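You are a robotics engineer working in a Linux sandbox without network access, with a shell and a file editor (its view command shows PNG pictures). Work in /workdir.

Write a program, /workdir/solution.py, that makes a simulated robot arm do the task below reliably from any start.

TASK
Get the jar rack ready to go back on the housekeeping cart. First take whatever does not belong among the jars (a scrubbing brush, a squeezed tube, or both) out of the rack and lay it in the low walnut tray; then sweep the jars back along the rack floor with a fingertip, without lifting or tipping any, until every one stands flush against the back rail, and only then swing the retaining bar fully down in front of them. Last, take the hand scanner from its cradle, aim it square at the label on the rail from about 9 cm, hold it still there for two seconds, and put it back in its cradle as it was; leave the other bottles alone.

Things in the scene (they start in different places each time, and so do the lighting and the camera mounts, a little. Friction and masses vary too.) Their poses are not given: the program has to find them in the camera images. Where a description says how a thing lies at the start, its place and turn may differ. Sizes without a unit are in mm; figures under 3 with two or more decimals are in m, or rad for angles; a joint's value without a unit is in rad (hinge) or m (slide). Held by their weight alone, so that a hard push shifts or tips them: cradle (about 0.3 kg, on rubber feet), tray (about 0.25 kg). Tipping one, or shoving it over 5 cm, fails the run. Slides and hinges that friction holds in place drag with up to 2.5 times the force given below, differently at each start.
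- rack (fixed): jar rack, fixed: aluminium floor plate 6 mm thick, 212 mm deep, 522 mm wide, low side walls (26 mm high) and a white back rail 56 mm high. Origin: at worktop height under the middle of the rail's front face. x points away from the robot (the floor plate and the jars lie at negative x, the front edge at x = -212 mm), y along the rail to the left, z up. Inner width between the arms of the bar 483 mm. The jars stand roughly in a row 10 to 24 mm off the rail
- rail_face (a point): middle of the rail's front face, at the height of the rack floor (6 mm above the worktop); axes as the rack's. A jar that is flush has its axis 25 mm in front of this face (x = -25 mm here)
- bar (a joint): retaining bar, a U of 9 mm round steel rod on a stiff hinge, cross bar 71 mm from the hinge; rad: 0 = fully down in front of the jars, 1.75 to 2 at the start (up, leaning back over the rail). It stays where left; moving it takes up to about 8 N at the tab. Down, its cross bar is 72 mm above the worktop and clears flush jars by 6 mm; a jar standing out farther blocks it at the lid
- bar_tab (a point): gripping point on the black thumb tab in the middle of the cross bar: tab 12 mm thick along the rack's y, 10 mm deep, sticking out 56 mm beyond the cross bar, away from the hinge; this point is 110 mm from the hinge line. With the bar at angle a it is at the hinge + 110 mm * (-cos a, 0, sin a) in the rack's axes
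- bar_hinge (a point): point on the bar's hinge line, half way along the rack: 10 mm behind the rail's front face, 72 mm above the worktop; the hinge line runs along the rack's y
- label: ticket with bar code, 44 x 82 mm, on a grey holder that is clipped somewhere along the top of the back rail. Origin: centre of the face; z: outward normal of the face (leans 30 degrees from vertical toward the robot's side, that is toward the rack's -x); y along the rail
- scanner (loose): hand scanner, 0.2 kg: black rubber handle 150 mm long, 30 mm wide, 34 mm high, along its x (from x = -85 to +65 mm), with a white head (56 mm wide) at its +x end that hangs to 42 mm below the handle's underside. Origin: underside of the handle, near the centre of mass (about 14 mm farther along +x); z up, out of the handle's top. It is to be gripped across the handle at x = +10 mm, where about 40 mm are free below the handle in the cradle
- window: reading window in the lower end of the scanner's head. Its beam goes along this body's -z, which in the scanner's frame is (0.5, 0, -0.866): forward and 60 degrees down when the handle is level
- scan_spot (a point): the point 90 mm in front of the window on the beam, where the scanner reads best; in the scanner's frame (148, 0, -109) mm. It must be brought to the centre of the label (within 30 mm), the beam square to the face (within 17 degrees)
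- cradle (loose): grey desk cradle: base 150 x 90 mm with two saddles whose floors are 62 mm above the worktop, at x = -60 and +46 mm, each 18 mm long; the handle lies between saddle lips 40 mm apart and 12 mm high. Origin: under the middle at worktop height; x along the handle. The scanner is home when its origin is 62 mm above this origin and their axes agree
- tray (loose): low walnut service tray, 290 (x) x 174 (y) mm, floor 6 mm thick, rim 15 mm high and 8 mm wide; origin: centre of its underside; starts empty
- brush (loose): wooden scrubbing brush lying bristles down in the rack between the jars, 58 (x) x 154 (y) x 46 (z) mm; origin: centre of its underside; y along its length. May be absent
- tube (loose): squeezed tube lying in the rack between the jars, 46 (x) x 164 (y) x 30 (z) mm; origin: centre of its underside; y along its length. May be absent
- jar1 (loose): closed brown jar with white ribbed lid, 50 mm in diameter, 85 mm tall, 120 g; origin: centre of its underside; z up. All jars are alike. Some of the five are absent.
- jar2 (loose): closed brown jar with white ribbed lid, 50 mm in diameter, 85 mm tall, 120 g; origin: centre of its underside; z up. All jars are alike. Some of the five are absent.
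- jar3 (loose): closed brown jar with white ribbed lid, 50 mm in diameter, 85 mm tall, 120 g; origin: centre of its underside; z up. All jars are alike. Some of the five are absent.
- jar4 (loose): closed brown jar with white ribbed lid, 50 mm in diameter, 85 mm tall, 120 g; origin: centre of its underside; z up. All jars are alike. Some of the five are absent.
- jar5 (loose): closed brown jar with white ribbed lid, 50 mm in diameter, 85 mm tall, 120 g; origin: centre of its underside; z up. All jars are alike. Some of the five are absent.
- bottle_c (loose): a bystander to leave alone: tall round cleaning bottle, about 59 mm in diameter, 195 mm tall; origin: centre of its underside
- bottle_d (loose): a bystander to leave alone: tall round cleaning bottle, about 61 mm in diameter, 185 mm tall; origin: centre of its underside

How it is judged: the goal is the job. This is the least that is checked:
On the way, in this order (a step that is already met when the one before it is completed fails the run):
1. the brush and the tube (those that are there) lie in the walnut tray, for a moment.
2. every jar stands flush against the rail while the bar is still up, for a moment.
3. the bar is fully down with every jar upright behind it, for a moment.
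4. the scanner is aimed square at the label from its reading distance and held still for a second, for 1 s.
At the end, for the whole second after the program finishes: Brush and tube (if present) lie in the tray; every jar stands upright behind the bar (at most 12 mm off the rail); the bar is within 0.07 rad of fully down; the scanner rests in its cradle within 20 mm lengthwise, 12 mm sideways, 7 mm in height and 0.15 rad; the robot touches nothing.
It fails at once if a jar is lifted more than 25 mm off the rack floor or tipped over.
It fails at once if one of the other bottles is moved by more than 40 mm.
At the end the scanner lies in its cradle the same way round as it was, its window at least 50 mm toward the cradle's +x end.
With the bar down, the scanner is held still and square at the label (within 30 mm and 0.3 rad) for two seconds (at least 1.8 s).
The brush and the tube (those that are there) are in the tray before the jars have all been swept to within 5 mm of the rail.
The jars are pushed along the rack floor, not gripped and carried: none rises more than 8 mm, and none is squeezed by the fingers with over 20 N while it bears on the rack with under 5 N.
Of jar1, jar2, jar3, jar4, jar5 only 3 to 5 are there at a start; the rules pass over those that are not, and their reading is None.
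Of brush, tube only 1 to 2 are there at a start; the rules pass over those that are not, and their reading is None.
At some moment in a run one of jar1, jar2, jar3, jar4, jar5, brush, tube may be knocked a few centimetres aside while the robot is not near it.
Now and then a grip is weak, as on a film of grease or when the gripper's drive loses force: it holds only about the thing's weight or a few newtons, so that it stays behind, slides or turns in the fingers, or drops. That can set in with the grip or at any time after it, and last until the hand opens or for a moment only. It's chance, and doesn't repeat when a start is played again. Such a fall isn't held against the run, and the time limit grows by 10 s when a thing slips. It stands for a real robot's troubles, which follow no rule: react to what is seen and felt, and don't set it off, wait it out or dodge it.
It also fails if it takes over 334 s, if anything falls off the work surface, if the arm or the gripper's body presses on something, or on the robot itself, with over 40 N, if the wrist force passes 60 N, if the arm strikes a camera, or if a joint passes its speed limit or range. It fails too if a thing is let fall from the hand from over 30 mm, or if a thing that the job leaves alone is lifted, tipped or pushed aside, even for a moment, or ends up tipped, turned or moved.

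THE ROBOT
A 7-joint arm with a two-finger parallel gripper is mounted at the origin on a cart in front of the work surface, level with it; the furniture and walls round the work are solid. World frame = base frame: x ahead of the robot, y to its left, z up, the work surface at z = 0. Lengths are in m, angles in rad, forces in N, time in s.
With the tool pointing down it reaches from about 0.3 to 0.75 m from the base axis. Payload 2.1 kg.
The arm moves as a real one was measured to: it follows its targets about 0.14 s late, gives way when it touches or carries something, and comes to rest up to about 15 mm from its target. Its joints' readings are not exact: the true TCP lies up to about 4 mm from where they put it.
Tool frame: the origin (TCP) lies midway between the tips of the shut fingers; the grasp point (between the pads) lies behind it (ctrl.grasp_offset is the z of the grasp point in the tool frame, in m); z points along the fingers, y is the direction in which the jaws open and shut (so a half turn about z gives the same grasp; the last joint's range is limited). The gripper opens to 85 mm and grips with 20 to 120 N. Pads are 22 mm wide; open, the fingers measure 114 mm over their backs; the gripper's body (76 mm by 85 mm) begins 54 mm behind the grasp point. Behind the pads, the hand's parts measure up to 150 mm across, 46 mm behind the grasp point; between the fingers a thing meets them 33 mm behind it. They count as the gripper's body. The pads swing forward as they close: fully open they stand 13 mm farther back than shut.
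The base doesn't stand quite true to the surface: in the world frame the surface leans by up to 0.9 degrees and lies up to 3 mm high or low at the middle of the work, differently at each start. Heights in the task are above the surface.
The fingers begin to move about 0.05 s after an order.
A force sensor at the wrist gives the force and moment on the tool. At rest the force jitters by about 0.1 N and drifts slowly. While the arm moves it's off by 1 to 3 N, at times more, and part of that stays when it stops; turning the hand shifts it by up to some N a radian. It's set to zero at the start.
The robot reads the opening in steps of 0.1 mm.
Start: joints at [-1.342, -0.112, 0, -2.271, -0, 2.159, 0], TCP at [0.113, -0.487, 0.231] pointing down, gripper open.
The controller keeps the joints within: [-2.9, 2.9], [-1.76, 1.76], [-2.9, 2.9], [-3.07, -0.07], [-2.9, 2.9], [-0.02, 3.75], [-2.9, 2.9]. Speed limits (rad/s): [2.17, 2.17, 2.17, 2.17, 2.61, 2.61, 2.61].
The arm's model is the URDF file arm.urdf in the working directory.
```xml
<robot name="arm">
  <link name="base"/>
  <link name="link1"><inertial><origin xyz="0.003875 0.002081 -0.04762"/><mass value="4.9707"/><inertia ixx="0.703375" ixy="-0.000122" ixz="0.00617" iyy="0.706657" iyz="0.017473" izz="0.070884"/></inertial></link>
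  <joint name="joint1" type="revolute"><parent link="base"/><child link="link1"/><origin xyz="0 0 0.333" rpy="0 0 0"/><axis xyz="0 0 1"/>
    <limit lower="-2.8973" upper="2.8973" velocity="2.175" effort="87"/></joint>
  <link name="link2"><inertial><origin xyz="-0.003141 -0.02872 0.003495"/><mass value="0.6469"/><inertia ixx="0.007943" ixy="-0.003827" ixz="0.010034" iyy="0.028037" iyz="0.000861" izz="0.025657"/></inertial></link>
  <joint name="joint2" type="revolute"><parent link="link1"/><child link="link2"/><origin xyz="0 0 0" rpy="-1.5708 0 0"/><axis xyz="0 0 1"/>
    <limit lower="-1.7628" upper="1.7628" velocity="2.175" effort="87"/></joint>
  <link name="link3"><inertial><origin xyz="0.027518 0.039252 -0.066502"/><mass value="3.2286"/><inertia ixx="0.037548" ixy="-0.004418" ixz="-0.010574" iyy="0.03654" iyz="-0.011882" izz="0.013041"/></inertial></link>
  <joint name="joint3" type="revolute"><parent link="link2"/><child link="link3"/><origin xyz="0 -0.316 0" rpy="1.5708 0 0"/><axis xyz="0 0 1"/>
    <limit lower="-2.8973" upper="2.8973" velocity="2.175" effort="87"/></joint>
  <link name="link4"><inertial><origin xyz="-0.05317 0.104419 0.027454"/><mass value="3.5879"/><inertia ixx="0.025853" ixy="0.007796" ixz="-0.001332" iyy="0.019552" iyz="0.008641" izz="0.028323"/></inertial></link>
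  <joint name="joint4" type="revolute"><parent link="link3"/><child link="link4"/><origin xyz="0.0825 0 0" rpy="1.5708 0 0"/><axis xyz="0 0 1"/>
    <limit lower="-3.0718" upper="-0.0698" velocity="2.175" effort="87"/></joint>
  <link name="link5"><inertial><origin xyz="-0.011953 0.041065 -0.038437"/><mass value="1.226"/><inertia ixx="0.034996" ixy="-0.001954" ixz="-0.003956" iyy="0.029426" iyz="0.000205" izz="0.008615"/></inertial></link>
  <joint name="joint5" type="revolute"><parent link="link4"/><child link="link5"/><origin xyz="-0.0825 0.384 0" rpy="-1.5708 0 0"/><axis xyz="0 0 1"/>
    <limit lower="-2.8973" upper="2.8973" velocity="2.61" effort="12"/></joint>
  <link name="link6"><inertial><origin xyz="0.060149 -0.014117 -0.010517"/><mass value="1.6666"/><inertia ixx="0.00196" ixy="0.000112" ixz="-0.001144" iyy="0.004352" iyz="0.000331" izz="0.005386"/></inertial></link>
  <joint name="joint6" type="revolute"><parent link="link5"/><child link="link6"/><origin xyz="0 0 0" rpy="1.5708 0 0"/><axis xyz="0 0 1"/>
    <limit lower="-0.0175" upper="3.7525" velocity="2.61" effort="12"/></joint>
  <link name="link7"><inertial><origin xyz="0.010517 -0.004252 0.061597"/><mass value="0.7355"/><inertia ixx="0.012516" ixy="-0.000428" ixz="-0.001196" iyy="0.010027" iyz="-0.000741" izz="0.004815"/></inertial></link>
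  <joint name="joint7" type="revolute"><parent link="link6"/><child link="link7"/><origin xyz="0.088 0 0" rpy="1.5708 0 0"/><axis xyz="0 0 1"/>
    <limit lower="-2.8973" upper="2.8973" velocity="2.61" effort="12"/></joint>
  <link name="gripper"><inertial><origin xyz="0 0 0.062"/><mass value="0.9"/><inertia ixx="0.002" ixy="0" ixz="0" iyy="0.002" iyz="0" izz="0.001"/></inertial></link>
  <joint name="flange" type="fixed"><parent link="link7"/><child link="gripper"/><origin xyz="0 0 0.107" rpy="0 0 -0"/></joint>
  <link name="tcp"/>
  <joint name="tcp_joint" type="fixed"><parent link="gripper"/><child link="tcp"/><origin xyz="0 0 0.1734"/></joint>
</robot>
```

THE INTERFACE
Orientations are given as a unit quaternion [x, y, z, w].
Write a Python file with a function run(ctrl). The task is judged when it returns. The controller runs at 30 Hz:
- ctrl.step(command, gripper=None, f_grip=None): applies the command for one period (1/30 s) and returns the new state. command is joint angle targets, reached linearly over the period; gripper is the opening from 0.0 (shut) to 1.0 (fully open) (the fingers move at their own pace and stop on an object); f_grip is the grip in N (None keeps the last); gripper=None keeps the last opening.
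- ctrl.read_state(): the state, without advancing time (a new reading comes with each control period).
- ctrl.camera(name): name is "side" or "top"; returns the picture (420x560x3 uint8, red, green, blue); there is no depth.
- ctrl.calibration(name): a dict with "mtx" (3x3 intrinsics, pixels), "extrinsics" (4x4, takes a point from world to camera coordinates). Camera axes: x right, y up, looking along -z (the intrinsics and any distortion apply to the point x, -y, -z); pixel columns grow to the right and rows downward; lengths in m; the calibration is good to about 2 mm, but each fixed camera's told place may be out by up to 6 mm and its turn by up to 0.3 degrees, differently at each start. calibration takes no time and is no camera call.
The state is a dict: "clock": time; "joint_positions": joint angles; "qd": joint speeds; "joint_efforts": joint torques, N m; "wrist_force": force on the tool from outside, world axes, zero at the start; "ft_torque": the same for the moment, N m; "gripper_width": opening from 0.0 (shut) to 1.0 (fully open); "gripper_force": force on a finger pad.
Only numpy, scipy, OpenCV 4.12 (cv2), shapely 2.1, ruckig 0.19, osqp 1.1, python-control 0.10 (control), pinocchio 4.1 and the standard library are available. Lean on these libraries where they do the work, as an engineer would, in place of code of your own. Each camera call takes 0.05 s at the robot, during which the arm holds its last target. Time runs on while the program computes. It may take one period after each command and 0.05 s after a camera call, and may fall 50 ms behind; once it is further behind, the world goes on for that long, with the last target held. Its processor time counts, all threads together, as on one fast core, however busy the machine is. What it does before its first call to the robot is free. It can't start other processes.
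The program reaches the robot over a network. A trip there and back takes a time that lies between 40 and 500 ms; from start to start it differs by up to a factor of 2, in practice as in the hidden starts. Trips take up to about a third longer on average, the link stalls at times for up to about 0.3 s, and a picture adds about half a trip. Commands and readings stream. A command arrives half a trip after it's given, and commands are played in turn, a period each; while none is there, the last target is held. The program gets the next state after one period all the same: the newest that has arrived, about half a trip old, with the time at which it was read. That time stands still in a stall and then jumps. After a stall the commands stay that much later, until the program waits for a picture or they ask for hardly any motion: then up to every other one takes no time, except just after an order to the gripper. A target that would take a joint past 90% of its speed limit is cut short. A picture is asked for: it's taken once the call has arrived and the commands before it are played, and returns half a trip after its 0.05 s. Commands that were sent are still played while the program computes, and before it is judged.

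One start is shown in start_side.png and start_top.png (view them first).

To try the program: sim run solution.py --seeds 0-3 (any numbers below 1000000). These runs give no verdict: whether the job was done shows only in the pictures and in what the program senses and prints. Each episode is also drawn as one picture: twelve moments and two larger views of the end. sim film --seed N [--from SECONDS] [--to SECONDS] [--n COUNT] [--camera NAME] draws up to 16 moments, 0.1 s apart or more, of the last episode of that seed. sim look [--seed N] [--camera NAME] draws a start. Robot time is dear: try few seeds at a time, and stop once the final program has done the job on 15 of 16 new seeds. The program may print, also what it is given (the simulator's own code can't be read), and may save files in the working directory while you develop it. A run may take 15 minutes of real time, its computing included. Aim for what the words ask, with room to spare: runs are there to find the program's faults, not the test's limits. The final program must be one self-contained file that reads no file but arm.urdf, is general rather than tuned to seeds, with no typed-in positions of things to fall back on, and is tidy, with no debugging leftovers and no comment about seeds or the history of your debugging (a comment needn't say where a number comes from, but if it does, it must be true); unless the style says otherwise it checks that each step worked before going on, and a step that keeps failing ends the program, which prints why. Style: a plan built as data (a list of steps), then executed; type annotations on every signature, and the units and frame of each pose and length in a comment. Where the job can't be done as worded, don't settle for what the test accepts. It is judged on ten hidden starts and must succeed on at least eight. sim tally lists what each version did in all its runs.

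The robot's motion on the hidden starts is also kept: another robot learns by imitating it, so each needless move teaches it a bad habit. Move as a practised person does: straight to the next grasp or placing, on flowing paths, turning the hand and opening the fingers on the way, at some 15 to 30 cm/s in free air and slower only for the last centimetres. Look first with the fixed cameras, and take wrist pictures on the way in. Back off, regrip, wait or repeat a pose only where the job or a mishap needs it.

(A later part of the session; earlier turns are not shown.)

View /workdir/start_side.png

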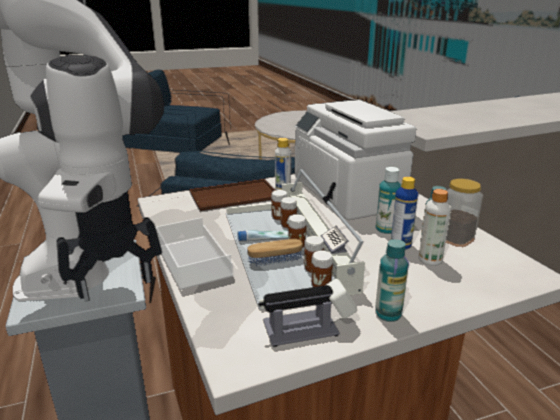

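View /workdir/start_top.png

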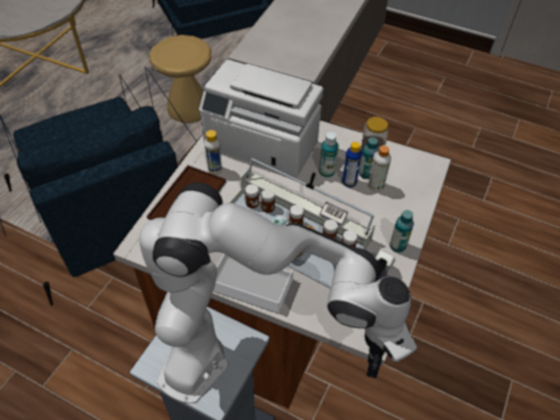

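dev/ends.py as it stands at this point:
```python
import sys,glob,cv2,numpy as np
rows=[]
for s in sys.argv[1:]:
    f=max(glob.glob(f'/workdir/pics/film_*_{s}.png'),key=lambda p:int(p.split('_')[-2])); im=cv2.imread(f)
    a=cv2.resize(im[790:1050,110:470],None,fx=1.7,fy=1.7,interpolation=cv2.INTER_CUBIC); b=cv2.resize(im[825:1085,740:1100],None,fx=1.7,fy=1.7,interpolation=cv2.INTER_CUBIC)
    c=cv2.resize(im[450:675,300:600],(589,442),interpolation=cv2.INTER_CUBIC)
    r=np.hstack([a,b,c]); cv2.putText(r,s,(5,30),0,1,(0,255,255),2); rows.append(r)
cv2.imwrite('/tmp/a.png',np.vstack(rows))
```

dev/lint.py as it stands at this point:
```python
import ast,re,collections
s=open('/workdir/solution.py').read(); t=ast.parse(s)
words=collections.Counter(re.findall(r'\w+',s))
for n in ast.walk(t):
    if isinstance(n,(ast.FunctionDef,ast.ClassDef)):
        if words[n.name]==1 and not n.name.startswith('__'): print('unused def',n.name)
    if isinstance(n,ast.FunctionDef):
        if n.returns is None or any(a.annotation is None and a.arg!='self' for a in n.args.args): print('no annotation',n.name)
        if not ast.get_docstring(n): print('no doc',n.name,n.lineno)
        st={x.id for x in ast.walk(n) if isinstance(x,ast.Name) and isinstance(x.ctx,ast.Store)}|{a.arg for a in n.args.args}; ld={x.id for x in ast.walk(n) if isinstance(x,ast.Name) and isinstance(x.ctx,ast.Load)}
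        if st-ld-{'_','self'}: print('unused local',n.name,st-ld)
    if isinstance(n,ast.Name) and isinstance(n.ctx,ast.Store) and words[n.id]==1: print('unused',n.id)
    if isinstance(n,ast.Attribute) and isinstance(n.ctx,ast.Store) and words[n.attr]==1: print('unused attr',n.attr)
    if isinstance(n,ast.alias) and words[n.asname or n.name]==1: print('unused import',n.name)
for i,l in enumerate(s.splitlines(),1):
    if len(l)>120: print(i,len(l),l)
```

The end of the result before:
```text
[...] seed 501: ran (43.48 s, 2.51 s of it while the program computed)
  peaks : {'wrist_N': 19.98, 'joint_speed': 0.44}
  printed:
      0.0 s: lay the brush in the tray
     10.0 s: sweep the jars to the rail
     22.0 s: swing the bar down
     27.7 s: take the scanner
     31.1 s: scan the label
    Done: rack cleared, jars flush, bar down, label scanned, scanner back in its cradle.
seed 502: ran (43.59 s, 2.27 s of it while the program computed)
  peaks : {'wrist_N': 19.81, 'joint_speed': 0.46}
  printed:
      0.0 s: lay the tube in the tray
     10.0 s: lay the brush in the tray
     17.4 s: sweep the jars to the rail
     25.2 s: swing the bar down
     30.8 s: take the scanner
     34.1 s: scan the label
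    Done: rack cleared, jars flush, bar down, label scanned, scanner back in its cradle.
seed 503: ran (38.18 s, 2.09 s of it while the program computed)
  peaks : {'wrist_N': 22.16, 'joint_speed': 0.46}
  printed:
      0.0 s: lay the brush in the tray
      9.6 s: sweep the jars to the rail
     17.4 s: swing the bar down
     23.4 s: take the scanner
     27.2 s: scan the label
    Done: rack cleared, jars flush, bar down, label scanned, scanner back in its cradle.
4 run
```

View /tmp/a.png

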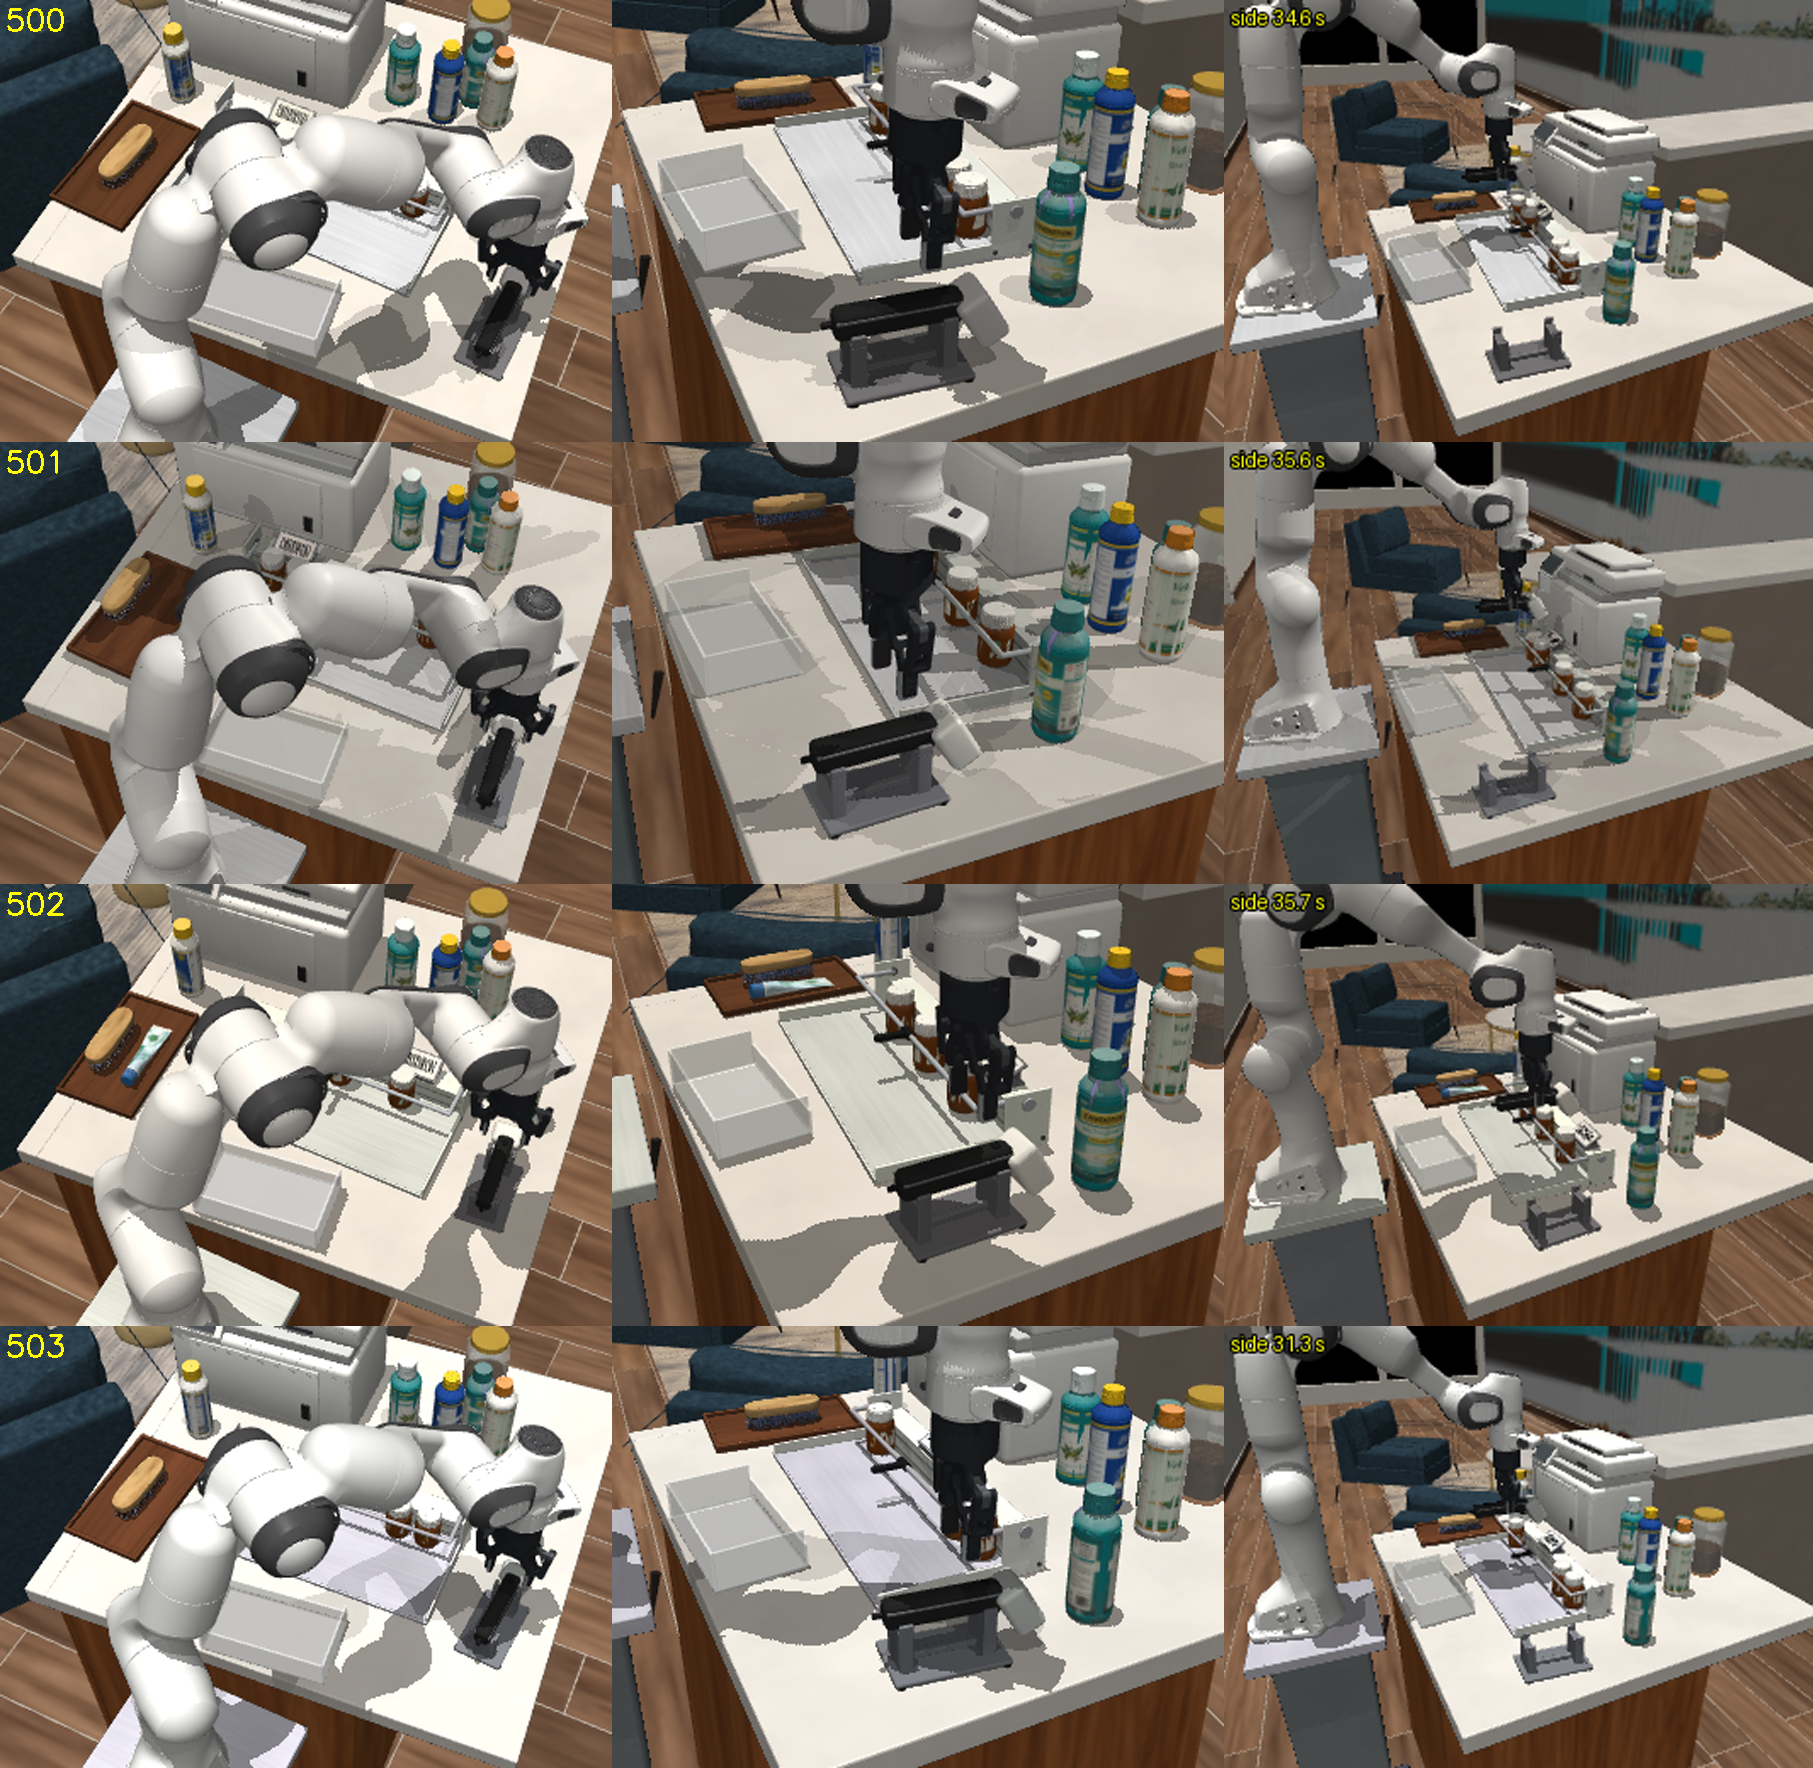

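```bash
cd /workdir; sim run solution.py --seeds 504-507 | sed 's/(forces.*limit)//' | grep -v ' s: \(find\|look the\|put the\)\|drawn'; python dev/ends.py 504 505 506 507
```

View /tmp/a.png

```text
seed 504: ran (45.57 s, 2.25 s of it while the program computed)
  peaks : {'wrist_N': 19.64, 'joint_speed': 0.45}
  printed:
      0.0 s: lay the tube in the tray
      9.6 s: lay the brush in the tray
     17.0 s: sweep the jars to the rail
     25.7 s: swing the bar down
     31.6 s: take the scanner
     34.9 s: scan the label
    Done: rack cleared, jars flush, bar down, label scanned, scanner back in its cradle.
seed 505: ran (38.92 s, 2.15 s of it while the program computed)
  peaks : {'wrist_N': 20.15, 'joint_speed': 0.46}
  printed:
      0.0 s: lay the brush in the tray
      9.4 s: sweep the jars to the rail
     18.6 s: swing the bar down
     24.1 s: take the scanner
     27.4 s: scan the label
    Done: rack cleared, jars flush, bar down, label scanned, scanner back in its cradle.
seed 506: ran (44.4 s, 2.25 s of it while the program computed)
  peaks : {'wrist_N': 20.57, 'joint_speed': 0.42}
  printed:
      0.0 s: lay the tube in the tray
     10.1 s: sweep the jars to the rail
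     23.1 s: swing the bar down
     29.1 s: take the scanner
     32.4 s: scan the label
    Done: rack cleared, jars flush, bar down, label scanned, scanner back in its cradle.
seed 507: ran (47.18 s, 2.2 s of it while the program computed)
  peaks : {'wrist_N': 19.37, 'joint_speed': 0.41}
  printed:
      0.0 s: lay the tube in the tray
      9.8 s: lay the brush in the tray
     17.4 s: sweep the jars to the rail
     25.6 s: swing the bar down
     31.6 s: take the scanner
     35.1 s: scan the label
    Done: rack cleared, jars flush, bar down, label scanned, scanner back in its cradle.
4 run
```

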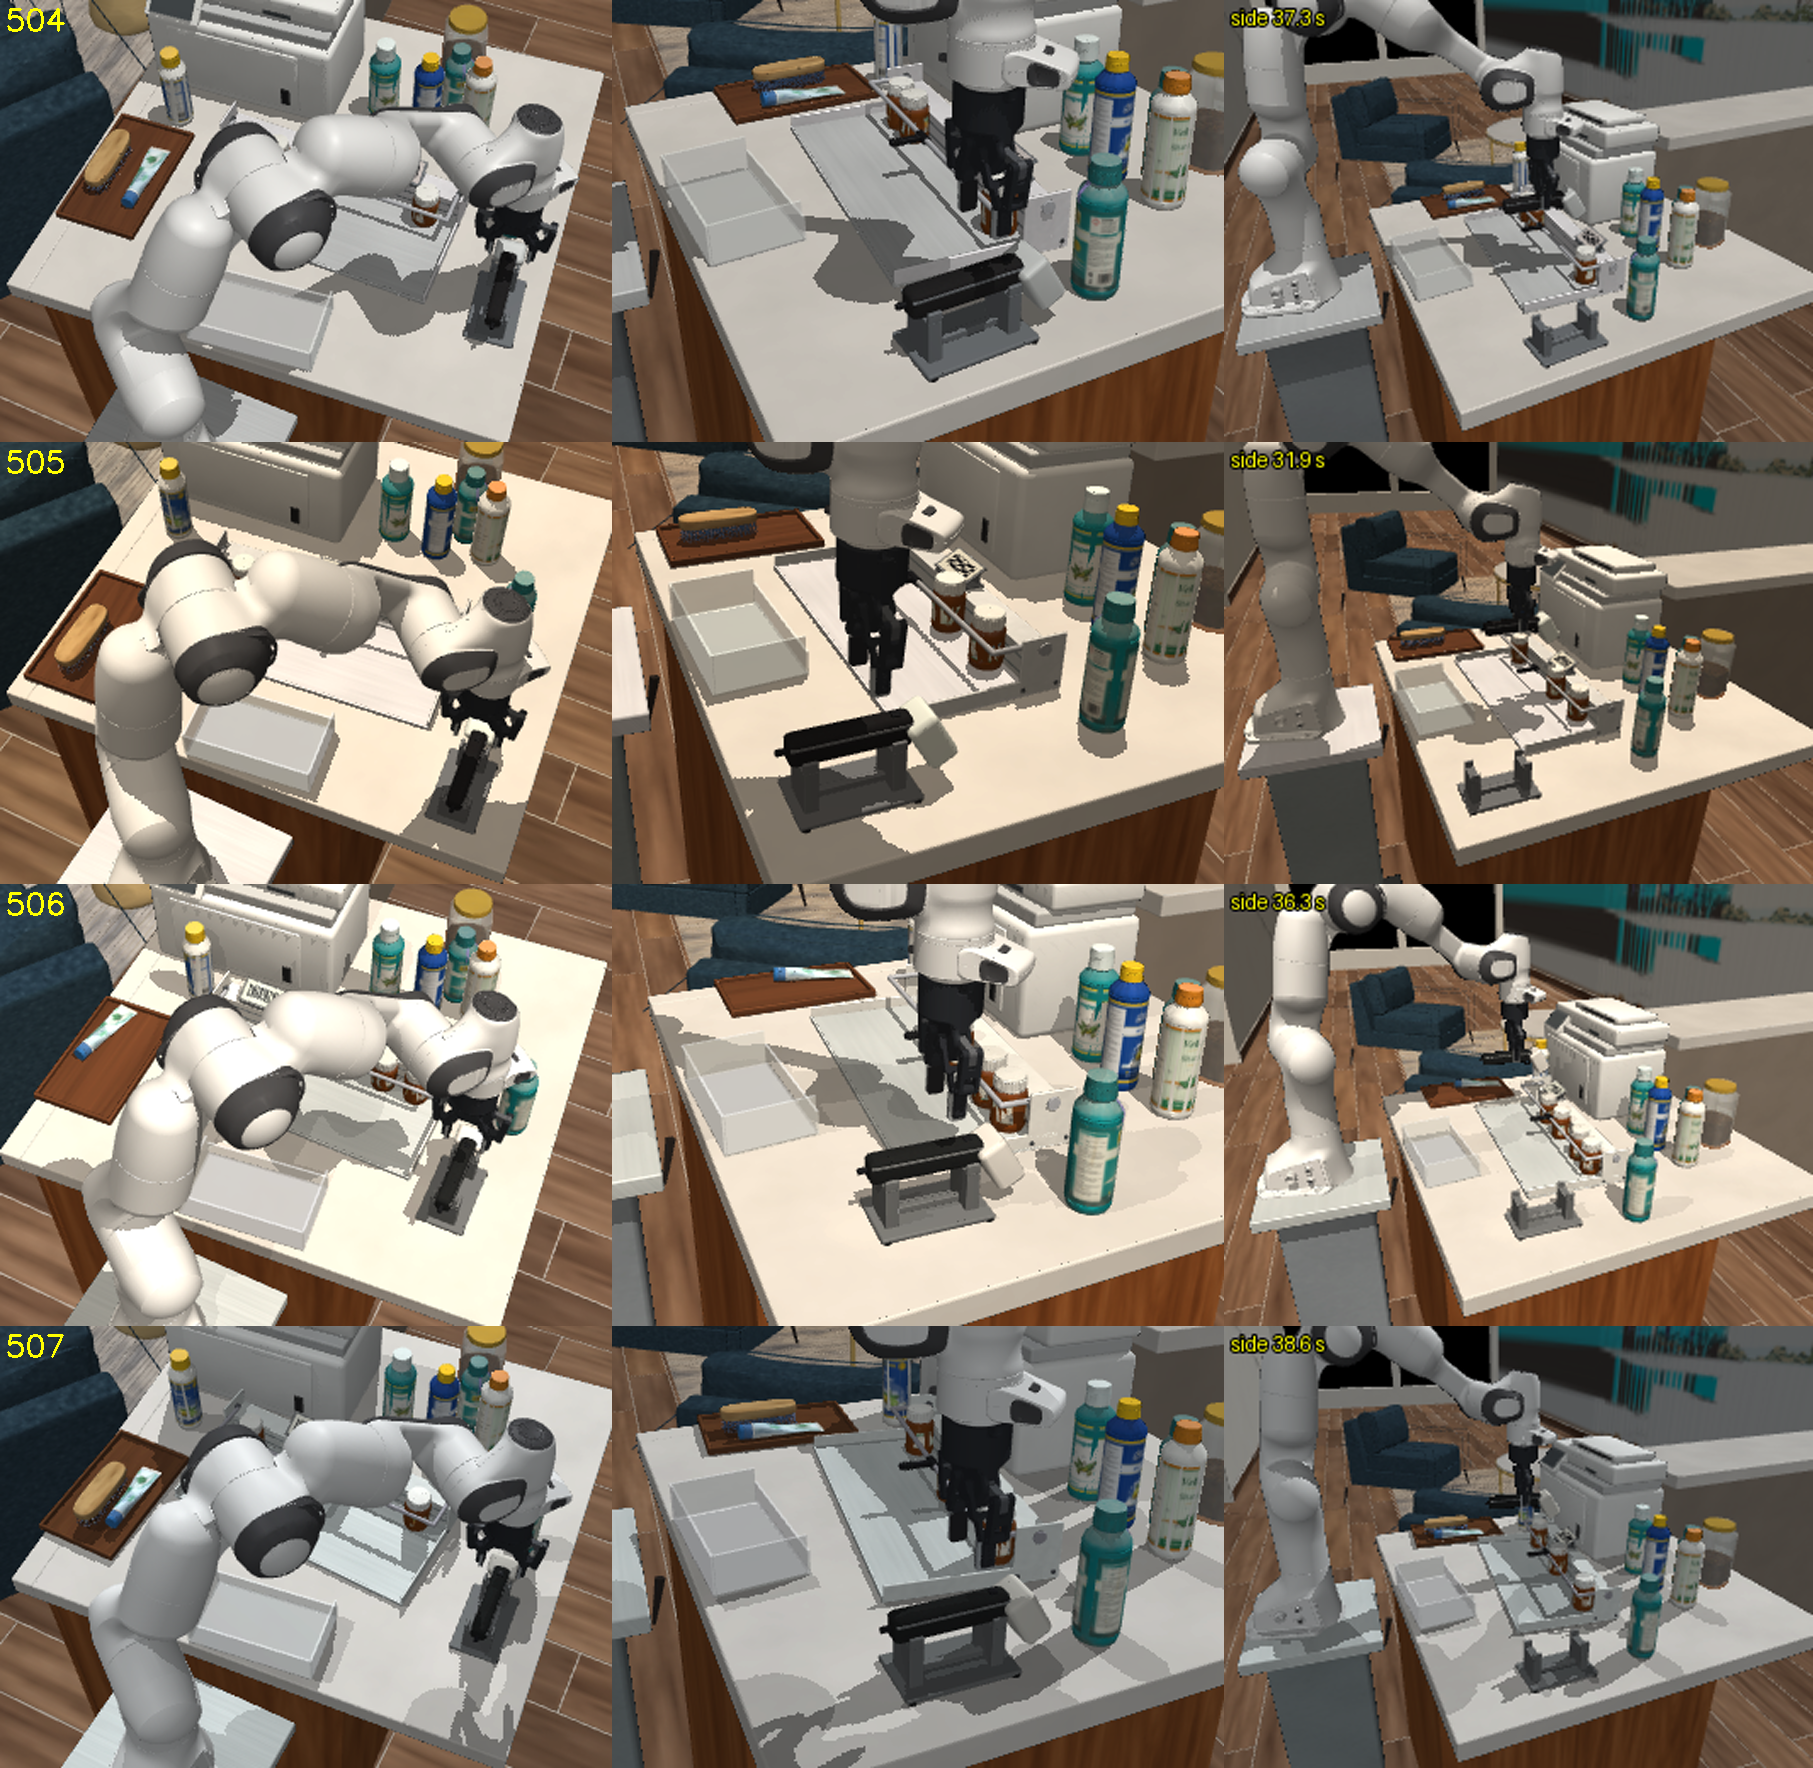

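```bash
cd /workdir; md5sum solution.py; sim run solution.py --seeds 508-511 | sed 's/(forces.*limit)//' | grep -v ' s: \(find\|look the\|put the\)\|drawn'; python dev/ends.py 508 509 510 511
```

View /tmp/a.png

```text
4698ebfebc5abf3bfb1dfb9bc711f459  solution.py
seed 508: ran (46.55 s, 2.24 s of it while the program computed)
  peaks : {'wrist_N': 19.79, 'joint_speed': 0.48}
  printed:
      0.0 s: lay the tube in the tray
      9.5 s: lay the brush in the tray
     18.4 s: sweep the jars to the rail
     27.1 s: swing the bar down
     33.0 s: take the scanner
     36.3 s: scan the label
    Done: rack cleared, jars flush, bar down, label scanned, scanner back in its cradle.
seed 509: ran (44.86 s, 2.4 s of it while the program computed)
  peaks : {'wrist_N': 20.44, 'joint_speed': 0.45}
  printed:
      0.0 s: lay the brush in the tray
      9.8 s: sweep the jars to the rail
     23.6 s: swing the bar down
     29.4 s: take the scanner
     32.8 s: scan the label
    Done: rack cleared, jars flush, bar down, label scanned, scanner back in its cradle.
seed 510: ran (45.55 s, 2.33 s of it while the program computed)
  peaks : {'wrist_N': 20.26, 'joint_speed': 0.42}
  printed:
      0.0 s: lay the tube in the tray
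      9.7 s: lay the brush in the tray
     16.9 s: sweep the jars to the rail
     24.2 s: swing the bar down
     30.2 s: take the scanner
     33.7 s: scan the label
    Done: rack cleared, jars flush, bar down, label scanned, scanner back in its cradle.
seed 511: ran (48.78 s, 2.46 s of it while the program computed)
  peaks : {'wrist_N': 20.53, 'joint_speed': 0.44}
  printed:
      0.0 s: lay the tube in the tray
      9.6 s: lay the brush in the tray
     17.9 s: sweep the jars to the rail
     27.9 s: swing the bar down
     34.1 s: take the scanner
     37.6 s: scan the label
    Done: rack cleared, jars flush, bar down, label scanned, scanner back in its cradle.
4 run
```

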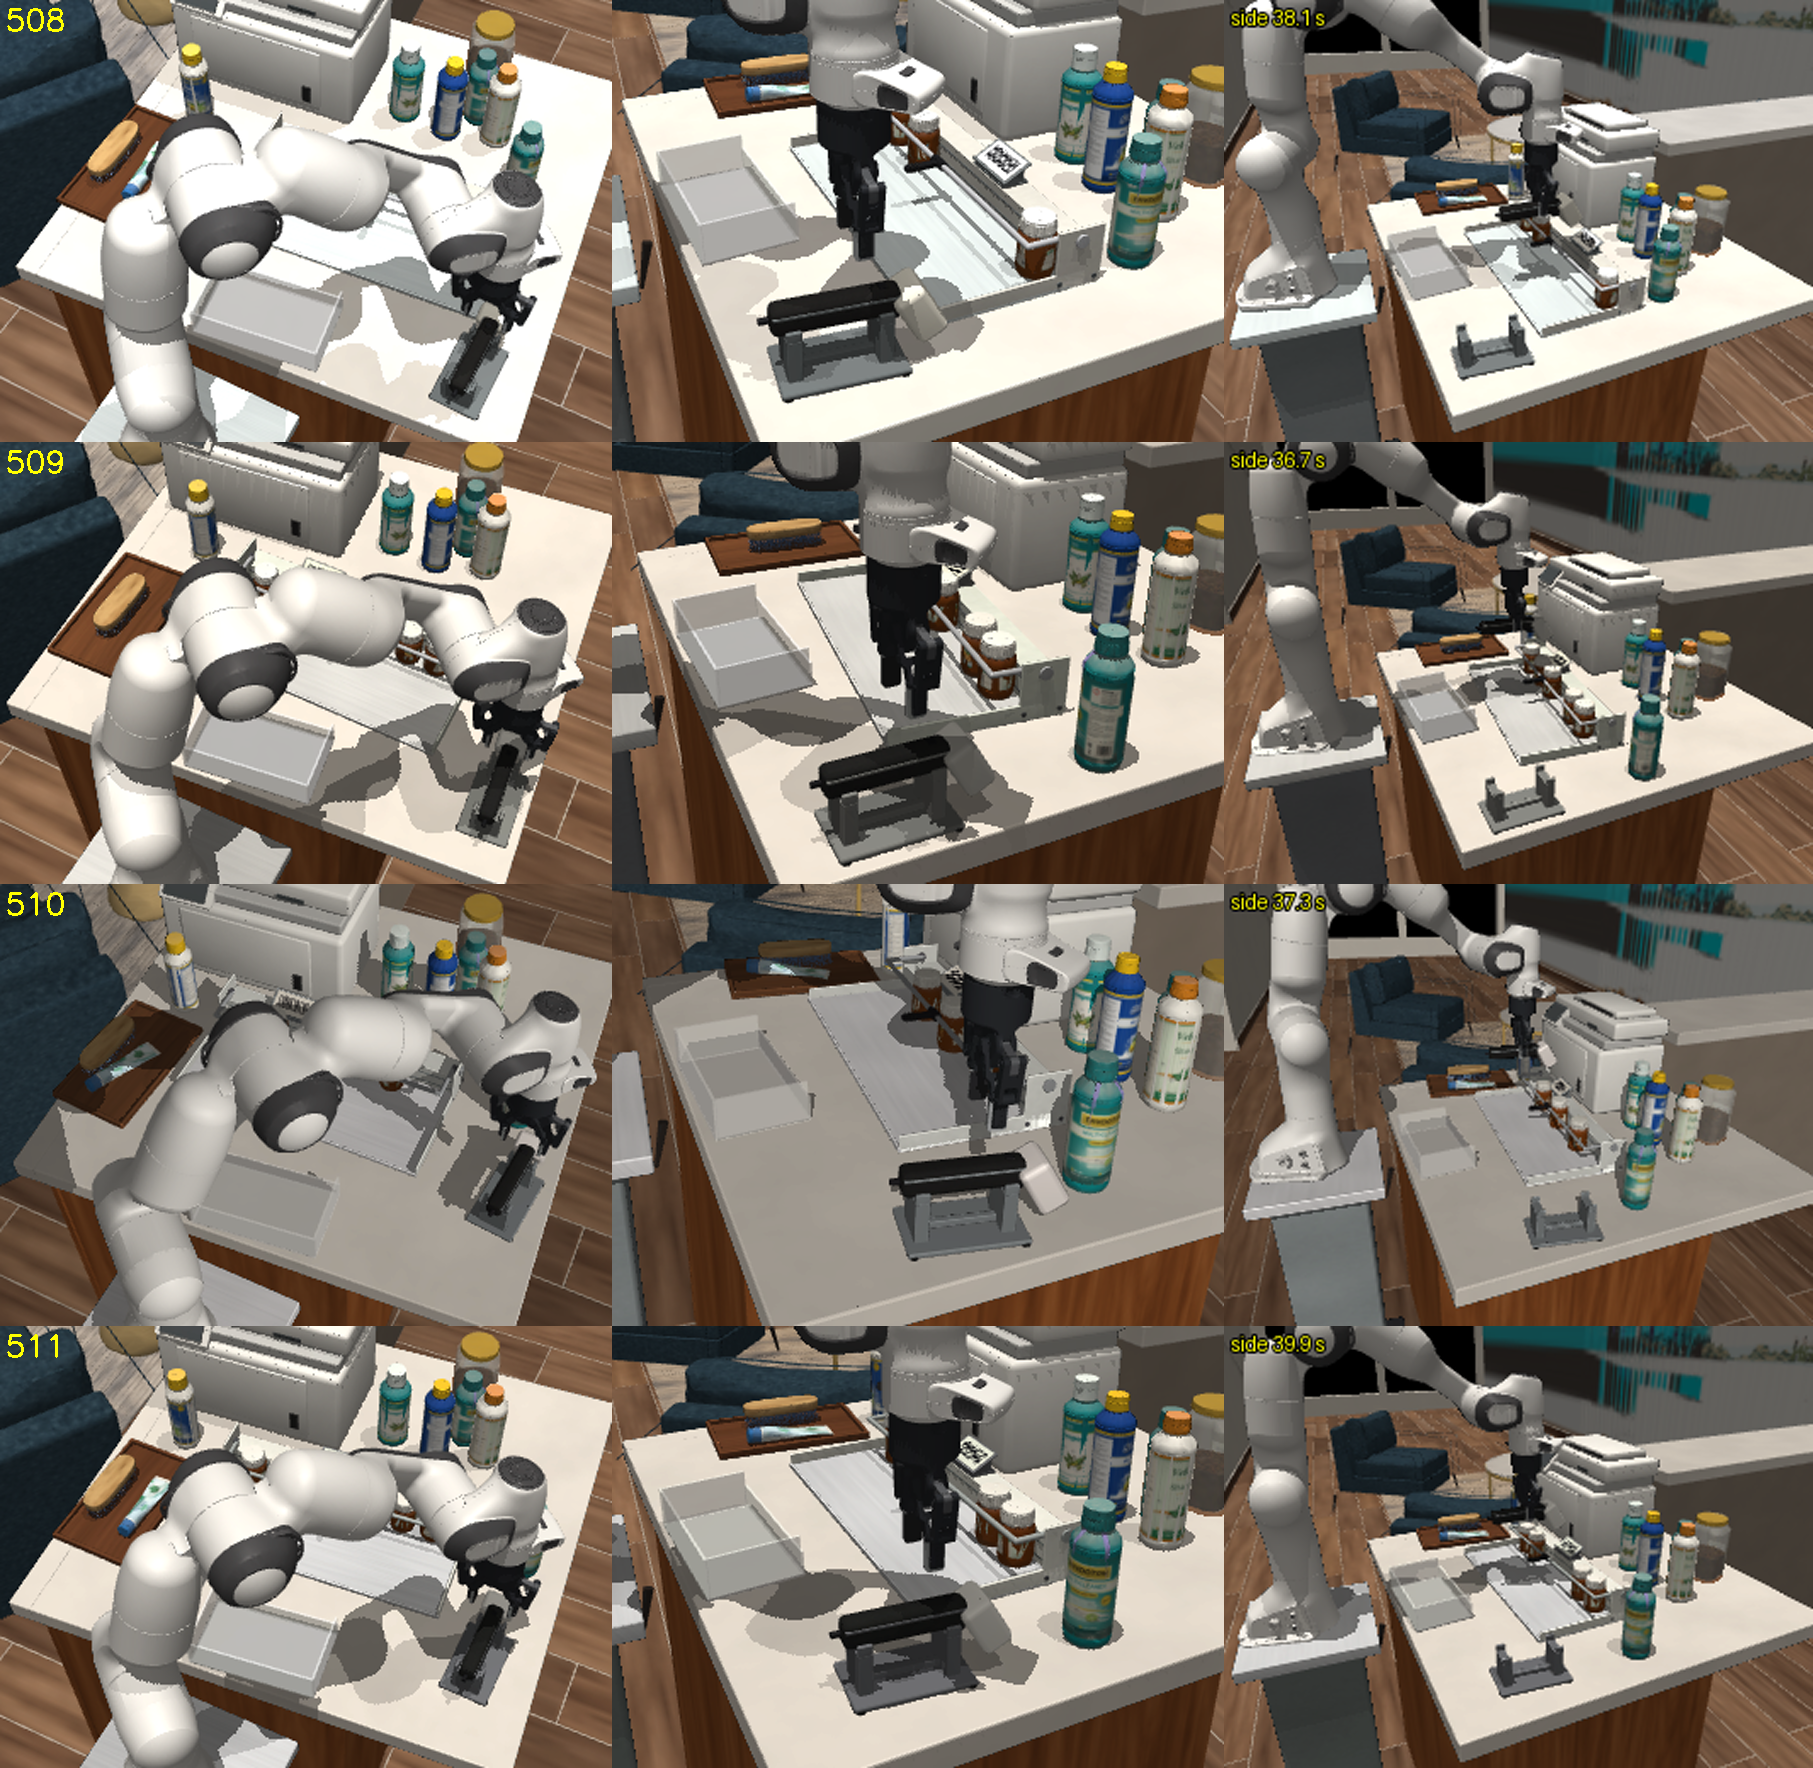

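```bash
cd /workdir; sim run solution.py --seeds 512-515 | sed 's/(forces.*limit)//' | grep -v ' s: \(find\|look the\|put the\)\|drawn'; python dev/ends.py 512 513 514 515
```

View /tmp/a.png

```text
seed 512: ran (39.65 s, 2.05 s of it while the program computed)
  peaks : {'wrist_N': 18.89, 'joint_speed': 0.52}
  printed:
      0.0 s: lay the brush in the tray
      9.6 s: sweep the jars to the rail
     19.1 s: swing the bar down
     25.1 s: take the scanner
     28.7 s: scan the label
    Done: rack cleared, jars flush, bar down, label scanned, scanner back in its cradle.
seed 513: ran (46.55 s, 2.1 s of it while the program computed)
  peaks : {'wrist_N': 20.24, 'joint_speed': 0.46}
  printed:
      0.0 s: lay the tube in the tray
      9.5 s: lay the brush in the tray
     16.9 s: sweep the jars to the rail
     25.5 s: swing the bar down
     31.4 s: take the scanner
     34.9 s: scan the label
    Done: rack cleared, jars flush, bar down, label scanned, scanner back in its cradle.
seed 514: ran (55.98 s, 2.82 s of it while the program computed)
  peaks : {'wrist_N': 19.89, 'joint_speed': 0.43}
  printed:
      0.0 s: lay the tube in the tray
      9.9 s: lay the brush in the tray
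     18.2 s: sweep the jars to the rail
     31.1 s: swing the bar down
     37.1 s: take the scanner
     40.4 s: scan the label
     41.8 s: failed: the scanner slipped from the fingers
     42.1 s: take the scanner
     44.3 s: scan the label
    Done: rack cleared, jars flush, bar down, label scanned, scanner back in its cradle.
seed 515: ran (49.43 s, 2.37 s of it while the program computed)
  peaks : {'wrist_N': 19.32, 'joint_speed': 0.44}
  printed:
      0.0 s: lay the tube in the tray
     10.4 s: lay the brush in the tray
     17.9 s: sweep the jars to the rail
     28.2 s: swing the bar down
     33.9 s: take the scanner
     37.5 s: scan the label
    Done: rack cleared, jars flush, bar down, label scanned, scanner back in its cradle.
4 run
```

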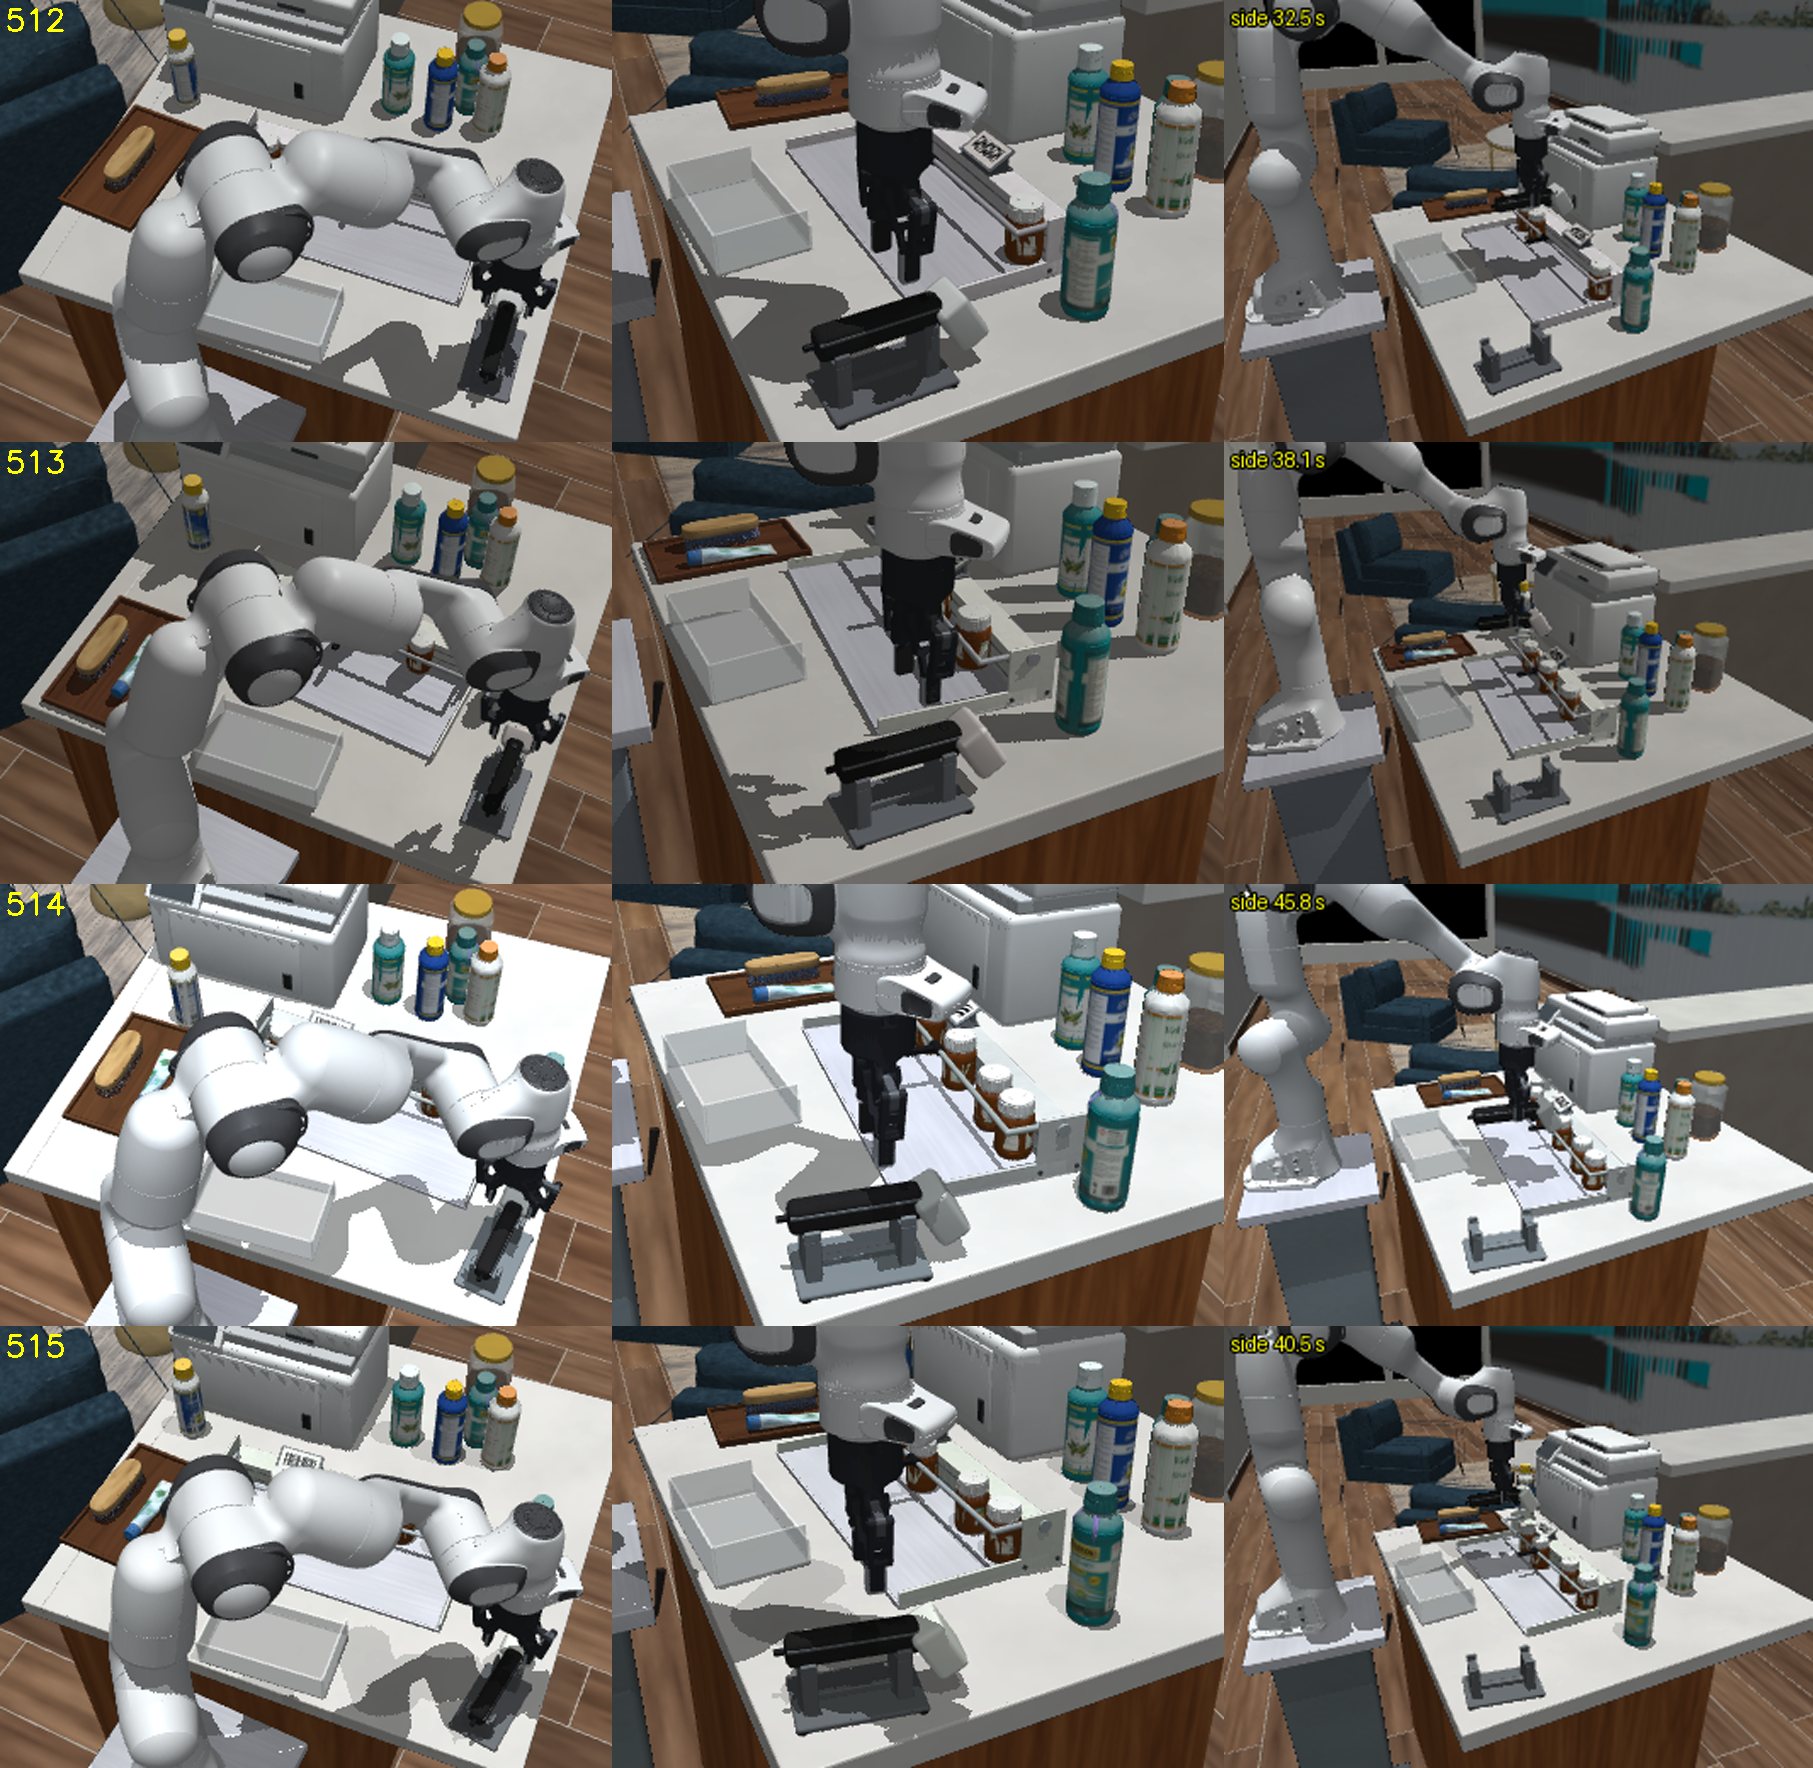

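```bash
cd /workdir; sim film --seed 514 --from 39.5 --to 47 --n 12 --camera side; sim tally | tail -60; md5sum solution.py; python dev/lint.py; grep -n -i 'seed\|debug\|LOG(\|open(' solution.py; wc -l solution.py
```

```text
picture: /workdir/pics/part_9_514.png
versions 1-9: 72 runs
version 10, dev/dbg.py: 2 runs, on seeds 4,9; peak wrist force 21 N, highest fall 72 mm, largest shift of a thing to be left alone 0 mm
version 11, solution.py: 12 runs, on seeds 100-111; peak wrist force 22 N, highest fall 0 mm, largest shift of a thing to be left alone 0 mm
version 12, dev/dbg.py: 1 runs, on seeds 110; peak wrist force 16 N, highest fall 0 mm, largest shift of a thing to be left alone 0 mm
version 13, dev/dbg.py: 1 runs, on seeds 110; peak wrist force 20 N, highest fall 0 mm, largest shift of a thing to be left alone 0 mm
version 14, solution.py: 8 runs, on seeds 200-207; peak wrist force 52 N, highest fall 0 mm, largest shift of a thing to be left alone 0 mm
version 15, dev/dbg.py: 2 runs, on seeds 202,205; peak wrist force 23 N, highest fall 1 mm, largest shift of a thing to be left alone 0 mm
version 16, dev/dbg.py: 1 runs, on seeds 205; peak wrist force 20 N, highest fall 0 mm, largest shift of a thing to be left alone 0 mm
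version 17, dev/dbg.py: 1 runs, on seeds 205; peak wrist force 24 N, highest fall 0 mm, largest shift of a thing to be left alone 0 mm
version 18, solution.py: 8 runs, on seeds 400-407; peak wrist force 22 N, highest fall 0 mm, largest shift of a thing to be left alone 0 mm
version 19, dev/dbg.py: 1 runs, on seeds 406; peak wrist force 22 N, highest fall 0 mm, largest shift of a thing to be left alone 0 mm
version 20, dev/dbg.py: 1 runs, on seeds 406; peak wrist force 20 N, highest fall 0 mm, largest shift of a thing to be left alone 0 mm
version 21, solution.py as it stands: 16 runs, on seeds 500-515; peak wrist force 22 N, highest fall 1 mm, largest shift of a thing to be left alone 0 mm
4698ebfebc5abf3bfb1dfb9bc711f459  solution.py
unused def run
unused import annotations
no doc __init__ 116
no doc __init__ 408
no doc __init__ 572
no doc __getitem__ 588
no doc __init__ 888
no doc __init__ 1074
318:    shade = np.log(light + 0.05)  # its steps are the same in sun and shadow
494:            out.append(np.exp(np.mean([np.log(np.hstack(e).mean(1) + 0.02) for e in evidence.values()], axis=0)))
1658 solution.py
```

View /workdir/pics/part_9_514.png

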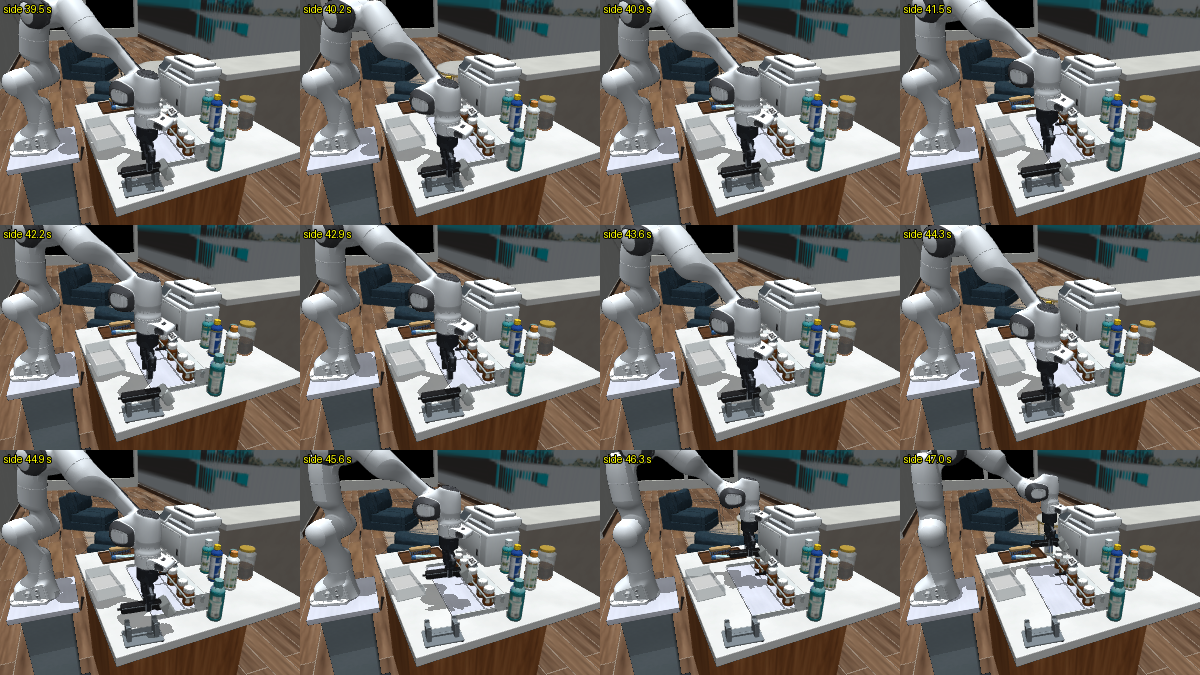

